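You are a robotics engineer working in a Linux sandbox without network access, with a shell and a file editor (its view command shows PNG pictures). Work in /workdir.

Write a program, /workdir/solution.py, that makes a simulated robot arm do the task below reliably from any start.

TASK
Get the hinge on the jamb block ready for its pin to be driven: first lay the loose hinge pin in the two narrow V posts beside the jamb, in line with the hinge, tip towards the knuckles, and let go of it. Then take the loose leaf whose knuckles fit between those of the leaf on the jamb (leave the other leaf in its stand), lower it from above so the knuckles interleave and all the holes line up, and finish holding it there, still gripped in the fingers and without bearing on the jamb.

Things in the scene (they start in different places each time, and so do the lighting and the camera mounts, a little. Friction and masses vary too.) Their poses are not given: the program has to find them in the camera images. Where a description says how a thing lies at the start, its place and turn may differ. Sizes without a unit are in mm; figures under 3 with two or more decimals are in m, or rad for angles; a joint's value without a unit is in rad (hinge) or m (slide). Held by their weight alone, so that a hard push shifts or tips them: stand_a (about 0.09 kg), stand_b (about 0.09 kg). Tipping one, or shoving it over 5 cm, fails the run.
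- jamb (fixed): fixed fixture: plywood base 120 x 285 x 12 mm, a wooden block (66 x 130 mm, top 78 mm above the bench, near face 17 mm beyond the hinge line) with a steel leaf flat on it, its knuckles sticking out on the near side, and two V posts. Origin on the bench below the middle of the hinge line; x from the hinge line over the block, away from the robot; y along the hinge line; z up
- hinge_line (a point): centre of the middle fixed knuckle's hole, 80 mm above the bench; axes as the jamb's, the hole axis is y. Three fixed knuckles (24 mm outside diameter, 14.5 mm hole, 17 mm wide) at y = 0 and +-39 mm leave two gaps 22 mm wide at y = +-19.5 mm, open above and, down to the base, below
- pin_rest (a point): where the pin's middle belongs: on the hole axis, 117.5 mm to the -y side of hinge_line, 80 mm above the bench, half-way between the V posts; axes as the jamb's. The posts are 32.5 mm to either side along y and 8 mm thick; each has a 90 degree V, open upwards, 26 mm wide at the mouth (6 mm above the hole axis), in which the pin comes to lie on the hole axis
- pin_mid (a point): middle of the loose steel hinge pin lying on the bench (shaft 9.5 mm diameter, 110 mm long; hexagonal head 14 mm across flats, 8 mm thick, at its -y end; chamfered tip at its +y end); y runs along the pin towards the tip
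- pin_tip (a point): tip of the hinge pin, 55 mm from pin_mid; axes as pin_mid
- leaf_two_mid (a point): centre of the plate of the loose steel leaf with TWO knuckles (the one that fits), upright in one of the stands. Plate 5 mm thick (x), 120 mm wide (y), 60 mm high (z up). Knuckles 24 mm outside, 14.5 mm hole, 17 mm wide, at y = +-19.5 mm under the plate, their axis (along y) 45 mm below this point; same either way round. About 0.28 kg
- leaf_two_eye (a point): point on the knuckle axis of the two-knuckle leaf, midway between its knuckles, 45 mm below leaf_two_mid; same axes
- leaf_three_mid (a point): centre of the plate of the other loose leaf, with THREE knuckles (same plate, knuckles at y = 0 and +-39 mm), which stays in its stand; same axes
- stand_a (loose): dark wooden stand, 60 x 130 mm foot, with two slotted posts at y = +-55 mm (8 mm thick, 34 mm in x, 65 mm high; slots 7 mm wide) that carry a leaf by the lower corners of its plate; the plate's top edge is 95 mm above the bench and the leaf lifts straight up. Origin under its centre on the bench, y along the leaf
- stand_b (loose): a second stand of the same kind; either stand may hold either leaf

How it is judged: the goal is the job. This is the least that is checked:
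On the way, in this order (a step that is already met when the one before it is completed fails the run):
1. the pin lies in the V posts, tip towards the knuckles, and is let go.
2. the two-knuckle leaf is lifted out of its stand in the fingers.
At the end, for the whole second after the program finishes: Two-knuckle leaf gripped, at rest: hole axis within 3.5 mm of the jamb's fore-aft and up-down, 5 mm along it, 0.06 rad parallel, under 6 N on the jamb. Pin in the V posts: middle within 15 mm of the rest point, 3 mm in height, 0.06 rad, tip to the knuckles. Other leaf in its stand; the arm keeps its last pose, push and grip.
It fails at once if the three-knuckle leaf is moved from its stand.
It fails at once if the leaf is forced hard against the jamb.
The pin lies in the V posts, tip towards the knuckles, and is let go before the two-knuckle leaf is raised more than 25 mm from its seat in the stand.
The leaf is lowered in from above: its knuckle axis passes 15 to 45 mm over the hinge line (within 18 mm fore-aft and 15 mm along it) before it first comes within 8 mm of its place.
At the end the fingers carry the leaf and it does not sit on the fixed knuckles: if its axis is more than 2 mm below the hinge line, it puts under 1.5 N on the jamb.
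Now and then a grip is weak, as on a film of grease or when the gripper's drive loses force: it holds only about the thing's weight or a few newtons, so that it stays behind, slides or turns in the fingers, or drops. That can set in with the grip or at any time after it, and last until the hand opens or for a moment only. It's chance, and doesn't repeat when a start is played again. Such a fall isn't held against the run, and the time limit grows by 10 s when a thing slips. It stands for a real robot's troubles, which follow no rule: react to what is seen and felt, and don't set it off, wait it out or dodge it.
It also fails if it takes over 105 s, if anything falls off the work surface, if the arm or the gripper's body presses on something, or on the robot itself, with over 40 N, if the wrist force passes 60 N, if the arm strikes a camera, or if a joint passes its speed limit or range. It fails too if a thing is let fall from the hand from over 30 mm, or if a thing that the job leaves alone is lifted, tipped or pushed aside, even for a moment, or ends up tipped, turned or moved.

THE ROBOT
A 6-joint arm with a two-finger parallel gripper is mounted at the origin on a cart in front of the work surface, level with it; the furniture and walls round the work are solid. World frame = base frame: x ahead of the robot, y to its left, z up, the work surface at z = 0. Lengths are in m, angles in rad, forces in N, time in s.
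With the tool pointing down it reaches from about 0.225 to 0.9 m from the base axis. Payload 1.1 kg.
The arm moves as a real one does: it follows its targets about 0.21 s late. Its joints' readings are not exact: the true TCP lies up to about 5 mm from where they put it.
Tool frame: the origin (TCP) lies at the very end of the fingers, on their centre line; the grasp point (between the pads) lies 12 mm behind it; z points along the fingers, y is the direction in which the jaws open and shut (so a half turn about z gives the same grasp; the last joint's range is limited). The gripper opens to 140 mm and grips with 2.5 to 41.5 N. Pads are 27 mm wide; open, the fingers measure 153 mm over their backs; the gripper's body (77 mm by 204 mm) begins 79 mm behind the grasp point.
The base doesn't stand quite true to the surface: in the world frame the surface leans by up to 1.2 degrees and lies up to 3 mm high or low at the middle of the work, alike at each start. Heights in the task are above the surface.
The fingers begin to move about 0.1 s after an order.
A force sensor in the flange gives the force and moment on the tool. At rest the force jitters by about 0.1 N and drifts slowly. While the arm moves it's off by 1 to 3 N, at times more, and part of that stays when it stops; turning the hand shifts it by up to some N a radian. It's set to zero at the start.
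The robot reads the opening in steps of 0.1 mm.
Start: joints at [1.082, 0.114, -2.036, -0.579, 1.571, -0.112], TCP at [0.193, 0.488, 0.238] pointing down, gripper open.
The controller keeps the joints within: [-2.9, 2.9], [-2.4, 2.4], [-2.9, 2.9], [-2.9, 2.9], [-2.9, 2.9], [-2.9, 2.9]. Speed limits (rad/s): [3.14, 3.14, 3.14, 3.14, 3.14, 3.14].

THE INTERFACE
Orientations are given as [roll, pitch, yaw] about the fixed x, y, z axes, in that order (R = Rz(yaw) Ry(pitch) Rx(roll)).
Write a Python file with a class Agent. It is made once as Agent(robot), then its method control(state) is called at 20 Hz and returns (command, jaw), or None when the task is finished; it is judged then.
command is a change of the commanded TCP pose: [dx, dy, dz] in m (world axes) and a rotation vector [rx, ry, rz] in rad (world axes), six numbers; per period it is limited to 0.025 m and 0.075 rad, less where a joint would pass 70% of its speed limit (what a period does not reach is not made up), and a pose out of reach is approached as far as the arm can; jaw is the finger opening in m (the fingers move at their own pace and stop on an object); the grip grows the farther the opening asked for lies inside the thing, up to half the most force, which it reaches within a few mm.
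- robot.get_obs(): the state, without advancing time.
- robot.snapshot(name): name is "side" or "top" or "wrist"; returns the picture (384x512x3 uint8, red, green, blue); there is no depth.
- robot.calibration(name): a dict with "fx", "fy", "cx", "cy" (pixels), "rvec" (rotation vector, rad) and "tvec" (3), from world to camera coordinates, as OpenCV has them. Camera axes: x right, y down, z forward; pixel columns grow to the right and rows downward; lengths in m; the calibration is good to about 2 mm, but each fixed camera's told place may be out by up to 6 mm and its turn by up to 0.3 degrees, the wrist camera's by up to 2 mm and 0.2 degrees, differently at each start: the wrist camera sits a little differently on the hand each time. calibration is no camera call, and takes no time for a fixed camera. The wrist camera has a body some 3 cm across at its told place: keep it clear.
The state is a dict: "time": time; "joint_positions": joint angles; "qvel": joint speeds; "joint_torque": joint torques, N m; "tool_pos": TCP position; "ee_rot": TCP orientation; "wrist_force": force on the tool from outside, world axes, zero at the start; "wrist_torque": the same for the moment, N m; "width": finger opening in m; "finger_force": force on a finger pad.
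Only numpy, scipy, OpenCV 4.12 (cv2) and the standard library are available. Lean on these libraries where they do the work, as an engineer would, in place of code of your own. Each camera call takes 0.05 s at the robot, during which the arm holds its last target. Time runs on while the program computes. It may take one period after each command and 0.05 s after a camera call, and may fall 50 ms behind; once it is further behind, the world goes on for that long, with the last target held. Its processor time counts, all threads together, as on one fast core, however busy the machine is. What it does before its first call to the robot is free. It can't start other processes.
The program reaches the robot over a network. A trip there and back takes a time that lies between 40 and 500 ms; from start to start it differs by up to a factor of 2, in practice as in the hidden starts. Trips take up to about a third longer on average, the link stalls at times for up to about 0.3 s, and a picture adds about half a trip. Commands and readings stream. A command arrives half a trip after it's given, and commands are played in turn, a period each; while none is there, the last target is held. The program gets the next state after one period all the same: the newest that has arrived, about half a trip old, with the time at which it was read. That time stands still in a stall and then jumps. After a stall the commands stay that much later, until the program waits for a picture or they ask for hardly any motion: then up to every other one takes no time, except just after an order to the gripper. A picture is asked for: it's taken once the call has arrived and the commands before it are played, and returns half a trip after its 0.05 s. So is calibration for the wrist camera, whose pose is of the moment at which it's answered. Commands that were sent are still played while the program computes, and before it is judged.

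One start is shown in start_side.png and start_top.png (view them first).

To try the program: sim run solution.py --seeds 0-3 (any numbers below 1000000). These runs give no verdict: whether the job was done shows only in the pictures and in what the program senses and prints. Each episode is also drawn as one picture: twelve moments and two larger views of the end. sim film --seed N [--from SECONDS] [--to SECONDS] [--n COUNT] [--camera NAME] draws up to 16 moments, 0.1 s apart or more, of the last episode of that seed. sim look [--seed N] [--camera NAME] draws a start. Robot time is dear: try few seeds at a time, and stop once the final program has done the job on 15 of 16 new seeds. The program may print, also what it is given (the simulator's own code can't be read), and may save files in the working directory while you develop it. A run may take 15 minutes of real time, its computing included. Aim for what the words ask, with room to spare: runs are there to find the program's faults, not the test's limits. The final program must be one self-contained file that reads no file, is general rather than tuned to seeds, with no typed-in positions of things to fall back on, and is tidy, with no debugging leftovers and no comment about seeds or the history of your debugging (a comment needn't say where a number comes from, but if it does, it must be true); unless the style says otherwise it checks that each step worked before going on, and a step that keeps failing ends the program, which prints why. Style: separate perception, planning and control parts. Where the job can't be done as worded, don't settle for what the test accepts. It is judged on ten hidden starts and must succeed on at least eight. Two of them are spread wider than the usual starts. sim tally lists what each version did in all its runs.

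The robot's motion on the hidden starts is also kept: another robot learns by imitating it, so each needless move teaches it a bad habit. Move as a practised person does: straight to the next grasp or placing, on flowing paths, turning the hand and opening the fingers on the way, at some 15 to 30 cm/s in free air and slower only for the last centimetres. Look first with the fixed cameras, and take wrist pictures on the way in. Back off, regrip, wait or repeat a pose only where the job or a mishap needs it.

View /workdir/start_side.png

View /workdir/start_top.png

```bash
cd /workdir; ls -la; sim --help; sim run --help; sim look --help; sim film --help; python3 -c "import sys,scipy,numpy;print(sys.version,scipy.__version__,numpy.__version__)"; nproc
```

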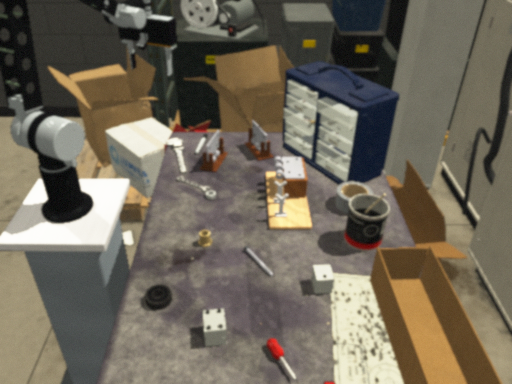

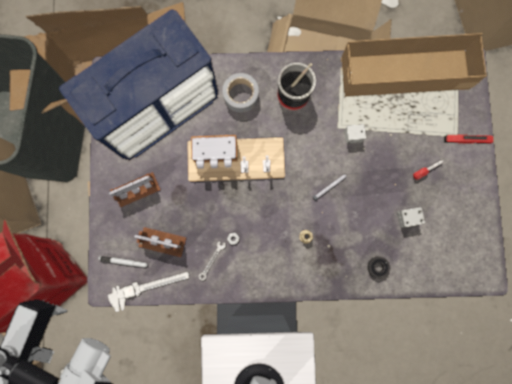

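```text
total 556
drwxr-xr-x  3 agent agent   4096 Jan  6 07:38 .
drwxr-xr-x 23 root  root    4096 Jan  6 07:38 ..
drwxr-xr-x  2 agent agent   4096 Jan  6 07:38 pics
-rw-r--r--  1 agent agent 318428 Jan  1  1970 start_side.png
-rw-r--r--  1 agent agent 235155 Jan  1  1970 start_top.png
usage: sim [-h] {run,look,film,tally} ...

positional arguments:
  {run,look,film,tally}

options:
  -h, --help            show this help message and exit
usage: sim run [-h] [--seeds SEEDS] [--film] program

positional arguments:
  program

options:
  -h, --help     show this help message and exit
  --seeds SEEDS
  --film
usage: sim look [-h] [--seed SEED] [--camera CAMERA]

options:
  -h, --help       show this help message and exit
  --seed SEED
  --camera CAMERA
usage: sim film [-h] [--seed SEED] [--from START] [--to STOP] [--n N]
                [--camera CAMERA]

options:
  -h, --help       show this help message and exit
  --seed SEED
  --from START
  --to STOP
  --n N
  --camera CAMERA
3.13.15 (main, Aug  5 2026, 12:25:43) [GCC 15.3.0] 1.16.1 2.3.5
4
```

```bash
cd /workdir; mkdir -p data; cat > grab.py <<'E'
import numpy as np, cv2, pickle, time, os
class Agent:
    def __init__(s, robot):
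        s.r=robot
        d={}
        d['obs']=robot.get_obs()
        for n in ['top','side','wrist']:
            d[n]=robot.snapshot(n); d[n+'_cal']=robot.calibration(n)
            print(n,d[n+'_cal'],robot.get_obs()['time'])
        print(d['obs'])
        k=len([f for f in os.listdir('data') if f.startswith('g')])
        pickle.dump(d,open('data/g_%d.pkl'%(time.time()*1000),'wb'))
    def control(s,st):
        return None
E
time sim run grab.py --seeds 0-3; ls data pics; sim look --seed 5; sim tally
```

```text
seed 0: ran (3.01 s)
  peaks (forces smoothed over 0.04 s; joint_speed as a share of its limit): {'wrist_N': 0.03, 'joint_speed': 0.0}
  printed:
    top {'fx': 472.1948653504055, 'fy': 472.1948653504055, 'cx': 253.28836520369092, 'cy': 190.618669098515, 'rvec': array([ 2.16772527, -2.16303993,  0.09696301]), 'tvec': array([0.00311007, 0.54854431, 1.33715003])} 0.325
    side {'fx': 462.4205729839675, 'fy': 462.4205729839675, 'cx': 242.92466881527568, 'cy': 189.70854277825023, 'rvec': array([ 2.1612166 , -0.03426329, -0.00836059]), 'tvec': array([-0.52263281,  0.06768544,  1.36435454])} 0.8333
    wrist {'fx': 301.68339673423435, 'fy': 301.68339673423435, 'cx': 251.86087354548536, 'cy': 190.89790256580983, 'rvec': array([-2.80786321,  0.53501471,  0.07758362]), 'tvec': array([-0.0184627 ,  0.46406778,  0.56707364])} 1.575
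    {'time': 0.0, 'joint_positions': array([ 1.08199364,  0.11381272, -2.0369642 , -0.57775832,  1.57080595,
           -0.11201997]), 'qvel': array([ 0.00083948, -0.00072561, -0.00149382, -0.00037178, -0.00129684,
            0.00017771]), 'joint_torque': array([ 1.03145698e-02, -1.47213029e+01,  1.02098725e+01, -2.18954729e+00,
           -1.68589491e-02,  1.91101112e-02]), 'tool_pos': array([0.19280284, 0.48748316, 0.23772604]), 'ee_rot': array([-3.14133467e+00,  2.20726428e-03,  1.19401389e+00]), 'wrist_force': array([0., 0., 0.]), 'wrist_torque': array([-8.21015035e-05, -1.15519438e-03,  6.98789097e-04]), 'finger_force': 0.0, 'width': 0.13968}
seed 1: ran (3.18 s)
  peaks (forces smoothed over 0.04 s; joint_speed as a share of its limit): {'wrist_N': 0.03, 'joint_speed': 0.0}
  printed:
    top {'fx': 472.1948653504055, 'fy': 472.1948653504055, 'cx': 253.28836520369092, 'cy': 190.618669098515, 'rvec': array([ 2.15887939, -2.20144455,  0.07525796]), 'tvec': array([-0.00316009,  0.51504076,  1.3457308 ])} 0.35
    side {'fx': 462.4205729839675, 'fy': 462.4205729839675, 'cx': 242.92466881527568, 'cy': 189.70854277825023, 'rvec': array([ 2.19323755, -0.00575238, -0.00954115]), 'tvec': array([-0.52531163,  0.03532707,  1.38130978])} 0.875
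    wrist {'fx': 301.68339673423435, 'fy': 301.68339673423435, 'cx': 251.86087354548536, 'cy': 190.89790256580983, 'rvec': array([-2.80786308,  0.53501478,  0.07758313]), 'tvec': array([-0.01846677,  0.46406696,  0.56707513])} 1.7167
    {'time': 0.0, 'joint_positions': array([ 1.08200296,  0.11382127, -2.0369772 , -0.57776761,  1.57080859,
           -0.11199531]), 'qvel': array([-2.49262880e-04,  4.18807176e-05, -1.26161257e-03,  2.17948090e-04,
            1.73278846e-03,  1.55145726e-03]), 'joint_torque': array([  0.02070153, -14.78411279,  10.23357913,  -2.182434  ,
             0.0360707 ,   0.04455533]), 'tool_pos': array([0.19279604, 0.48748203, 0.23771689]), 'ee_rot': array([-3.14133073e+00,  2.21916665e-03,  1.19399855e+00]), 'wrist_force': array([0., 0., 0.]), 'wrist_torque': array([0.01338936, 0.00892573, 0.00504526]), 'finger_force': 0.0, 'width': 0.13968}
seed 2: ran (3.5 s)
  peaks (forces smoothed over 0.04 s; joint_speed as a share of its limit): {'wrist_N': 0.03, 'joint_speed': 0.0}
  printed:
    top {'fx': 472.1948653504055, 'fy': 472.1948653504055, 'cx': 253.28836520369092, 'cy': 190.618669098515, 'rvec': array([ 2.13141657, -2.19675133,  0.0868481 ]), 'tvec': array([0.00817958, 0.53278279, 1.36449619])} 0.3917
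    side {'fx': 462.4205729839675, 'fy': 462.4205729839675, 'cx': 242.92466881527568, 'cy': 189.70854277825023, 'rvec': array([ 2.15481057, -0.02268769, -0.00567991]), 'tvec': array([-0.54214976,  0.08722922,  1.37547319])} 0.9667
    wrist {'fx': 301.68339673423435, 'fy': 301.68339673423435, 'cx': 251.86087354548536, 'cy': 190.89790256580983, 'rvec': array([-2.80786298,  0.53501507,  0.07758318]), 'tvec': array([-0.01847404,  0.46406575,  0.56707808])} 1.9417
    {'time': 0.0, 'joint_positions': array([ 1.08201551,  0.11382159, -2.0369712 , -0.57775919,  1.57079844,
           -0.11198783]), 'qvel': array([-0.0004456 , -0.0009411 ,  0.00108403,  0.00085153,  0.00096991,
           -0.00097996]), 'joint_torque': array([ 1.04866406e-02, -1.48263343e+01,  1.02080006e+01, -2.19050216e+00,
           -1.25127151e-02, -3.45522304e-02]), 'tool_pos': array([0.19279233, 0.48748394, 0.23771826]), 'ee_rot': array([-3.14134053e+00,  2.22301905e-03,  1.19400362e+00]), 'wrist_force': array([0., 0., 0.]), 'wrist_torque': array([-0.00020554,  0.00194518,  0.00146685]), 'finger_force': 0.0, 'width': 0.13968}
seed 3: ran (3.05 s)
  peaks (forces smoothed over 0.04 s; joint_speed as a share of its limit): {'wrist_N': 0.03, 'joint_speed': 0.0}
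  printed:
    top {'fx': 472.1948653504055, 'fy': 472.1948653504055, 'cx': 253.28836520369092, 'cy': 190.618669098515, 'rvec': array([ 2.15771333, -2.18621671,  0.07353386]), 'tvec': array([-0.00173134,  0.52871321,  1.36541271])} 0.3583
    side {'fx': 462.4205729839675, 'fy': 462.4205729839675, 'cx': 242.92466881527568, 'cy': 189.70854277825023, 'rvec': array([2.17250676, 0.00572159, 0.03003335]), 'tvec': array([-0.54162468,  0.04043849,  1.36897769])} 0.8333
    wrist {'fx': 301.68339673423435, 'fy': 301.68339673423435, 'cx': 251.86087354548536, 'cy': 190.89790256580983, 'rvec': array([-2.80786302,  0.53501513,  0.07758339]), 'tvec': array([-0.01846606,  0.46406619,  0.56707416])} 1.6083
    {'time': 0.0, 'joint_positions': array([ 1.08200647,  0.11381991, -2.03698052, -0.57776025,  1.57082114,
           -0.11200022]), 'qvel': array([-0.00070488,  0.00055098,  0.00025513,  0.00116493, -0.0002951 ,
           -0.00061023]), 'joint_torque': array([-2.96028052e-02, -1.48972706e+01,  1.01972097e+01, -2.13676477e+00,
            1.00900712e-02, -6.91823978e-03]), 'tool_pos': array([0.19279026, 0.48748128, 0.2377149 ]), 'ee_rot': array([-3.14131721e+00,  2.22701388e-03,  1.19400697e+00]), 'wrist_force': array([0., 0., 0.]), 'wrist_torque': array([-0.0105407 ,  0.00165096,  0.00803544]), 'finger_force': 0.0, 'width': 0.13968}
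4 run
data:
g_1799221164059.pkl
g_1799221164226.pkl
g_1799221164309.pkl
g_1799221164569.pkl

pics:
picture: /workdir/pics/look_1.png
version 1, grab.py: 4 runs, on seeds 0-3; peak wrist force 0 N, highest fall 0 mm, largest shift of a thing to be left alone 0 mm
The program as it stands hasn't run.

real	0m9.336s
user	0m0.024s
sys	0m0.004s
```

```bash
cd /workdir; ls pics; cat > v.py <<'E'
import pickle,glob,cv2,numpy as np
from scipy.spatial.transform import Rotation as R
fs=sorted(glob.glob('data/g_*.pkl'))
rows=[]
for f in fs:
    d=pickle.load(open(f,'rb'))
    rows.append(np.hstack([d[n] for n in ['top','side','wrist']]))
    for n in ['top','side','wrist']:
        c=d[n+'_cal'];Rm=R.from_rotvec(c['rvec']).as_matrix();p=-Rm.T@c['tvec']
        print(n,p, Rm[2])
    Rt=R.from_euler('xyz',d['obs']['ee_rot']).as_matrix()
    print('cam in tool',Rt.T@(p-d['obs']['tool_pos']),'\n',Rt.T@Rm.T)
cv2.imwrite('a.png',np.vstack(rows)[...,::-1])
d=pickle.load(open(fs[0],'rb'))
cv2.imwrite('b.png',cv2.resize(d['top'][90:310,70:400],None,fx=4,fy=4,interpolation=cv2.INTER_CUBIC)[...,::-1])
E
python3 v.py
```

View /workdir/a.png

View /workdir/b.png

```text
look_1.png
top [ 0.41399483 -0.02866939  1.40416483] [ 0.08264657  0.0144172  -0.99647463]
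side [ 0.51416539 -1.10938209  0.8209737 ] [ 0.01947718  0.82422224 -0.56593139]
wrist [0.23998326 0.55647397 0.41233031] [-0.10432856 -0.2634569  -0.95901304]
cam in tool [ 0.08112788  0.01844934 -0.17480161] 
 [[ 2.00344588e-04 -9.59641696e-01 -2.81225488e-01]
 [ 9.99999970e-01  1.53129800e-04  1.89864871e-04]
 [-1.39138244e-04 -2.81225517e-01  9.59641698e-01]]
top [ 0.4127033  -0.00980009  1.38508509] [ 0.09954469  0.01033098 -0.99497946]
side [ 0.51455681 -1.10668644  0.80601867] [ 0.00714408  0.83053145 -0.55692592]
wrist [0.23998055 0.55647649 0.41232941] [-0.10432865 -0.26345679 -0.95901306]
cam in tool [ 0.0811262   0.01843851 -0.17478762] 
 [[ 1.93712476e-04 -9.59636165e-01 -2.81244367e-01]
 [ 9.99999974e-01  1.51736249e-04  1.71028772e-04]
 [-1.21450430e-04 -2.81244393e-01  9.59636169e-01]]
top [ 0.41248117 -0.02043665  1.38047455] [ 0.07501618  0.00529111 -0.99716828]
side [ 0.53213072 -1.10197091  0.82928526] [-0.00475564  0.81244868 -0.58301332]
wrist [0.23998409 0.55647473 0.41233104] [-0.10432835 -0.26345696 -0.95901305]
cam in tool [ 0.0811276   0.01844641 -0.17479946] 
 [[ 2.09031476e-04 -9.59639492e-01 -2.81233001e-01]
 [ 9.99999970e-01  1.65221468e-04  1.79489690e-04]
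 [-1.25779666e-04 -2.81233030e-01  9.59639498e-01]]
top [ 0.39874268 -0.02830367  1.40924712] [ 0.09642184  0.01467301 -0.9952324 ]
side [ 0.53721157 -1.10696484  0.82431448] [ 0.0046934   0.83417995 -0.55147238]
wrist [0.23999085 0.55647172 0.41233418] [-0.10432843 -0.26345698 -0.95901303]
cam in tool [ 0.0811261   0.01846009 -0.17480136] 
 [[ 2.03751466e-04 -9.59640564e-01 -2.81229349e-01]
 [ 9.99999973e-01  1.62912495e-04  1.68595568e-04]
 [-1.15975371e-04 -2.81229376e-01  9.59640571e-01]]
```

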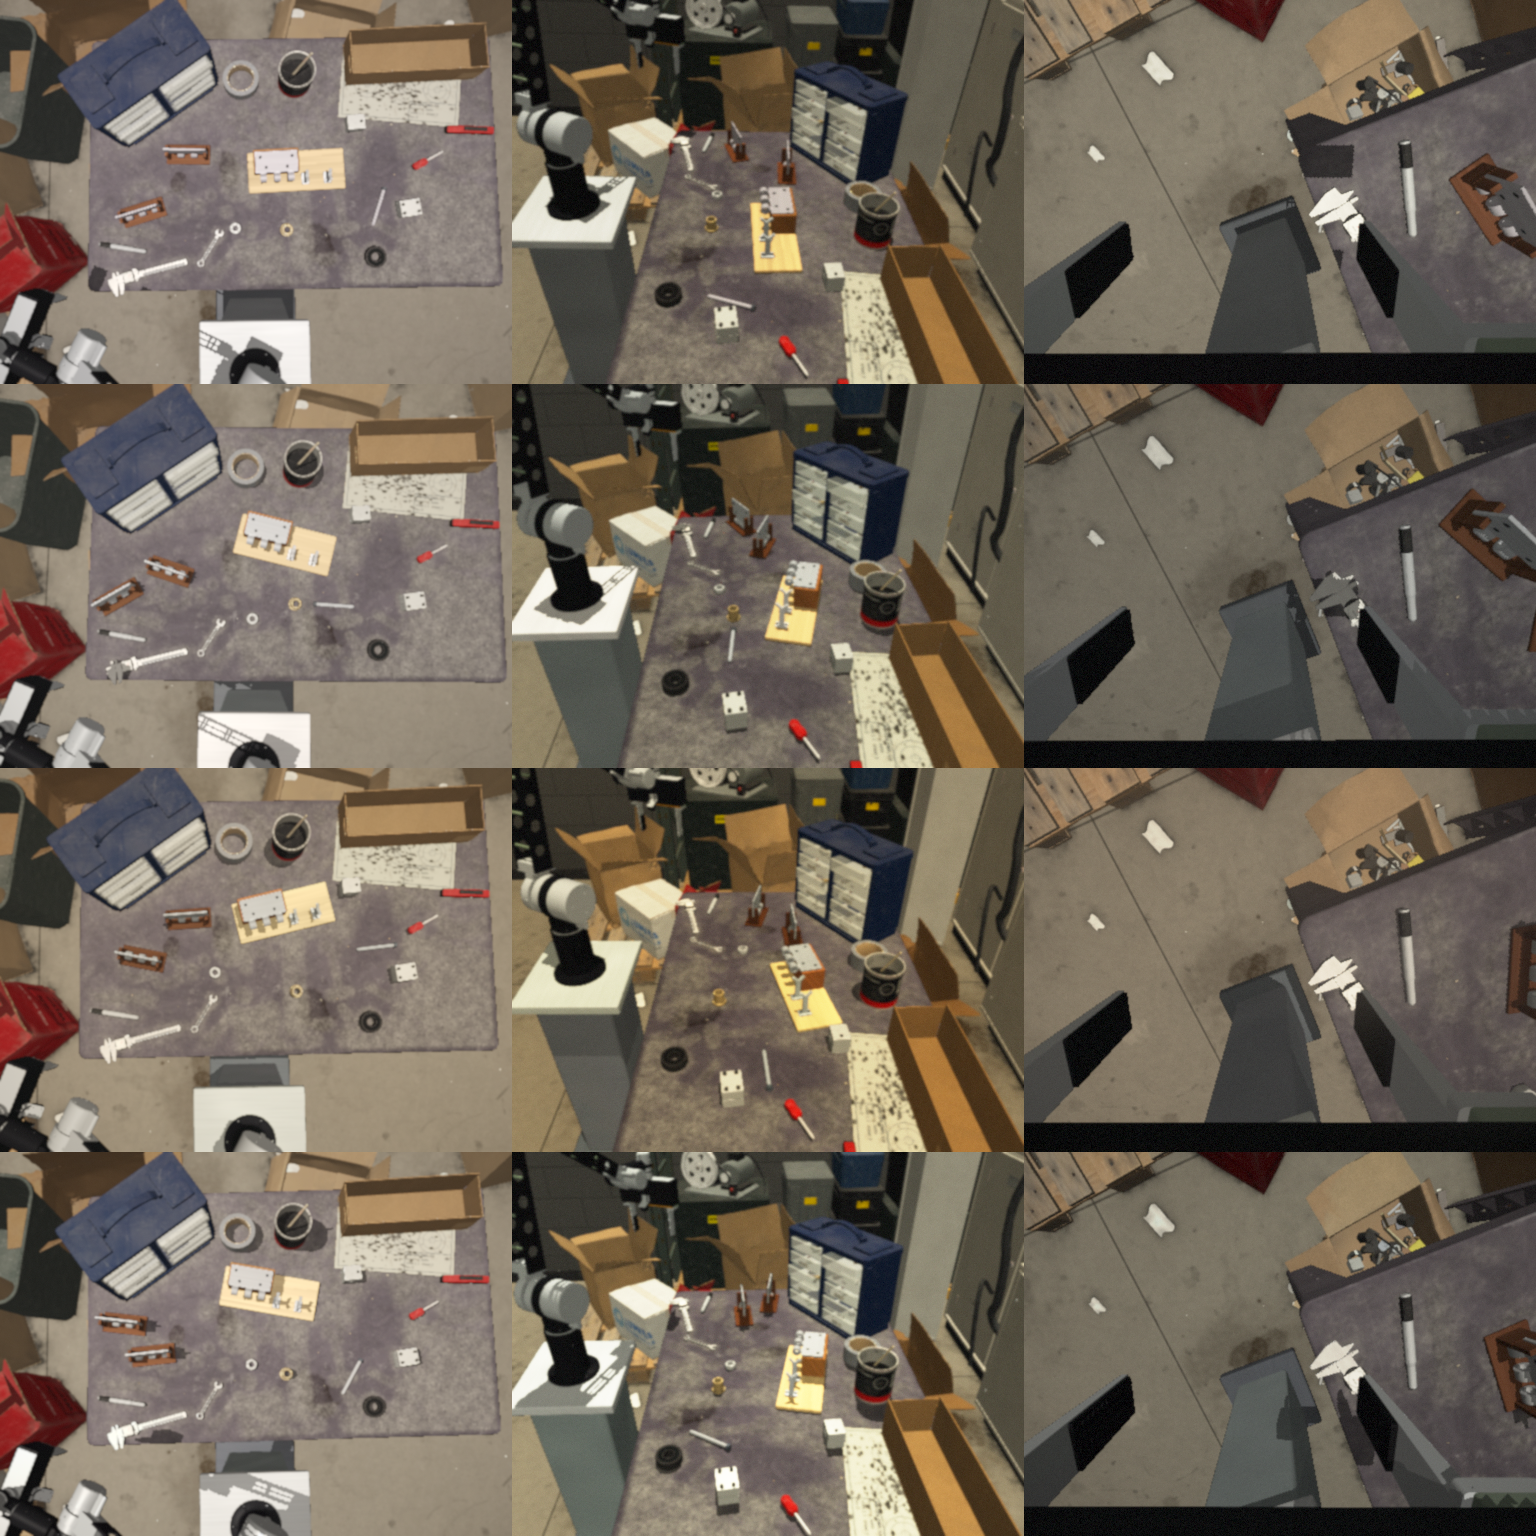

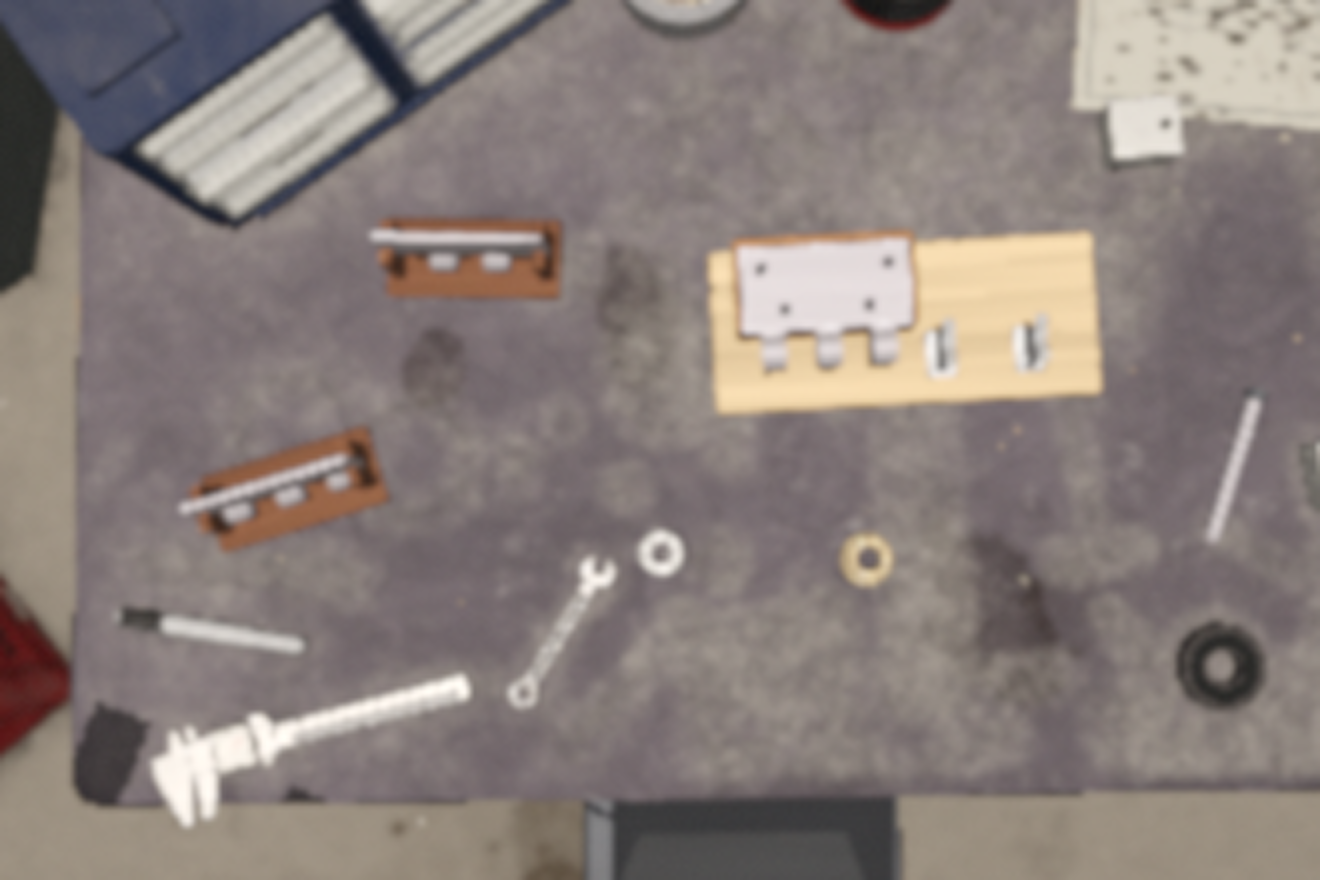

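```bash
cd /workdir; mkdir -p looks; for s in $(seq 10 39); do p=$(sim look --seed $s --camera top | sed 's/picture: //'); cp $p looks/top_$s.png; done; ls pics | head -50; python3 -c "
import cv2,numpy as np
im=[cv2.imread(f'looks/top_{s}.png') for s in range(10,40)]
print(im[0].shape)
im=[i[90:310,70:470] for i in im]
cv2.imwrite('a.png',np.vstack([np.hstack(im[i:i+5]) for i in range(0,30,5)]))"
```

View /workdir/a.png

```text
look_1.png
look_10.png
look_11.png
look_12.png
look_13.png
look_14.png
look_15.png
look_16.png
look_17.png
look_18.png
look_19.png
look_2.png
look_20.png
look_21.png
look_22.png
look_23.png
look_24.png
look_25.png
look_26.png
look_27.png
look_28.png
look_29.png
look_3.png
look_30.png
look_31.png
look_4.png
look_5.png
look_6.png
look_7.png
look_8.png
look_9.png
(384, 512, 3)
```

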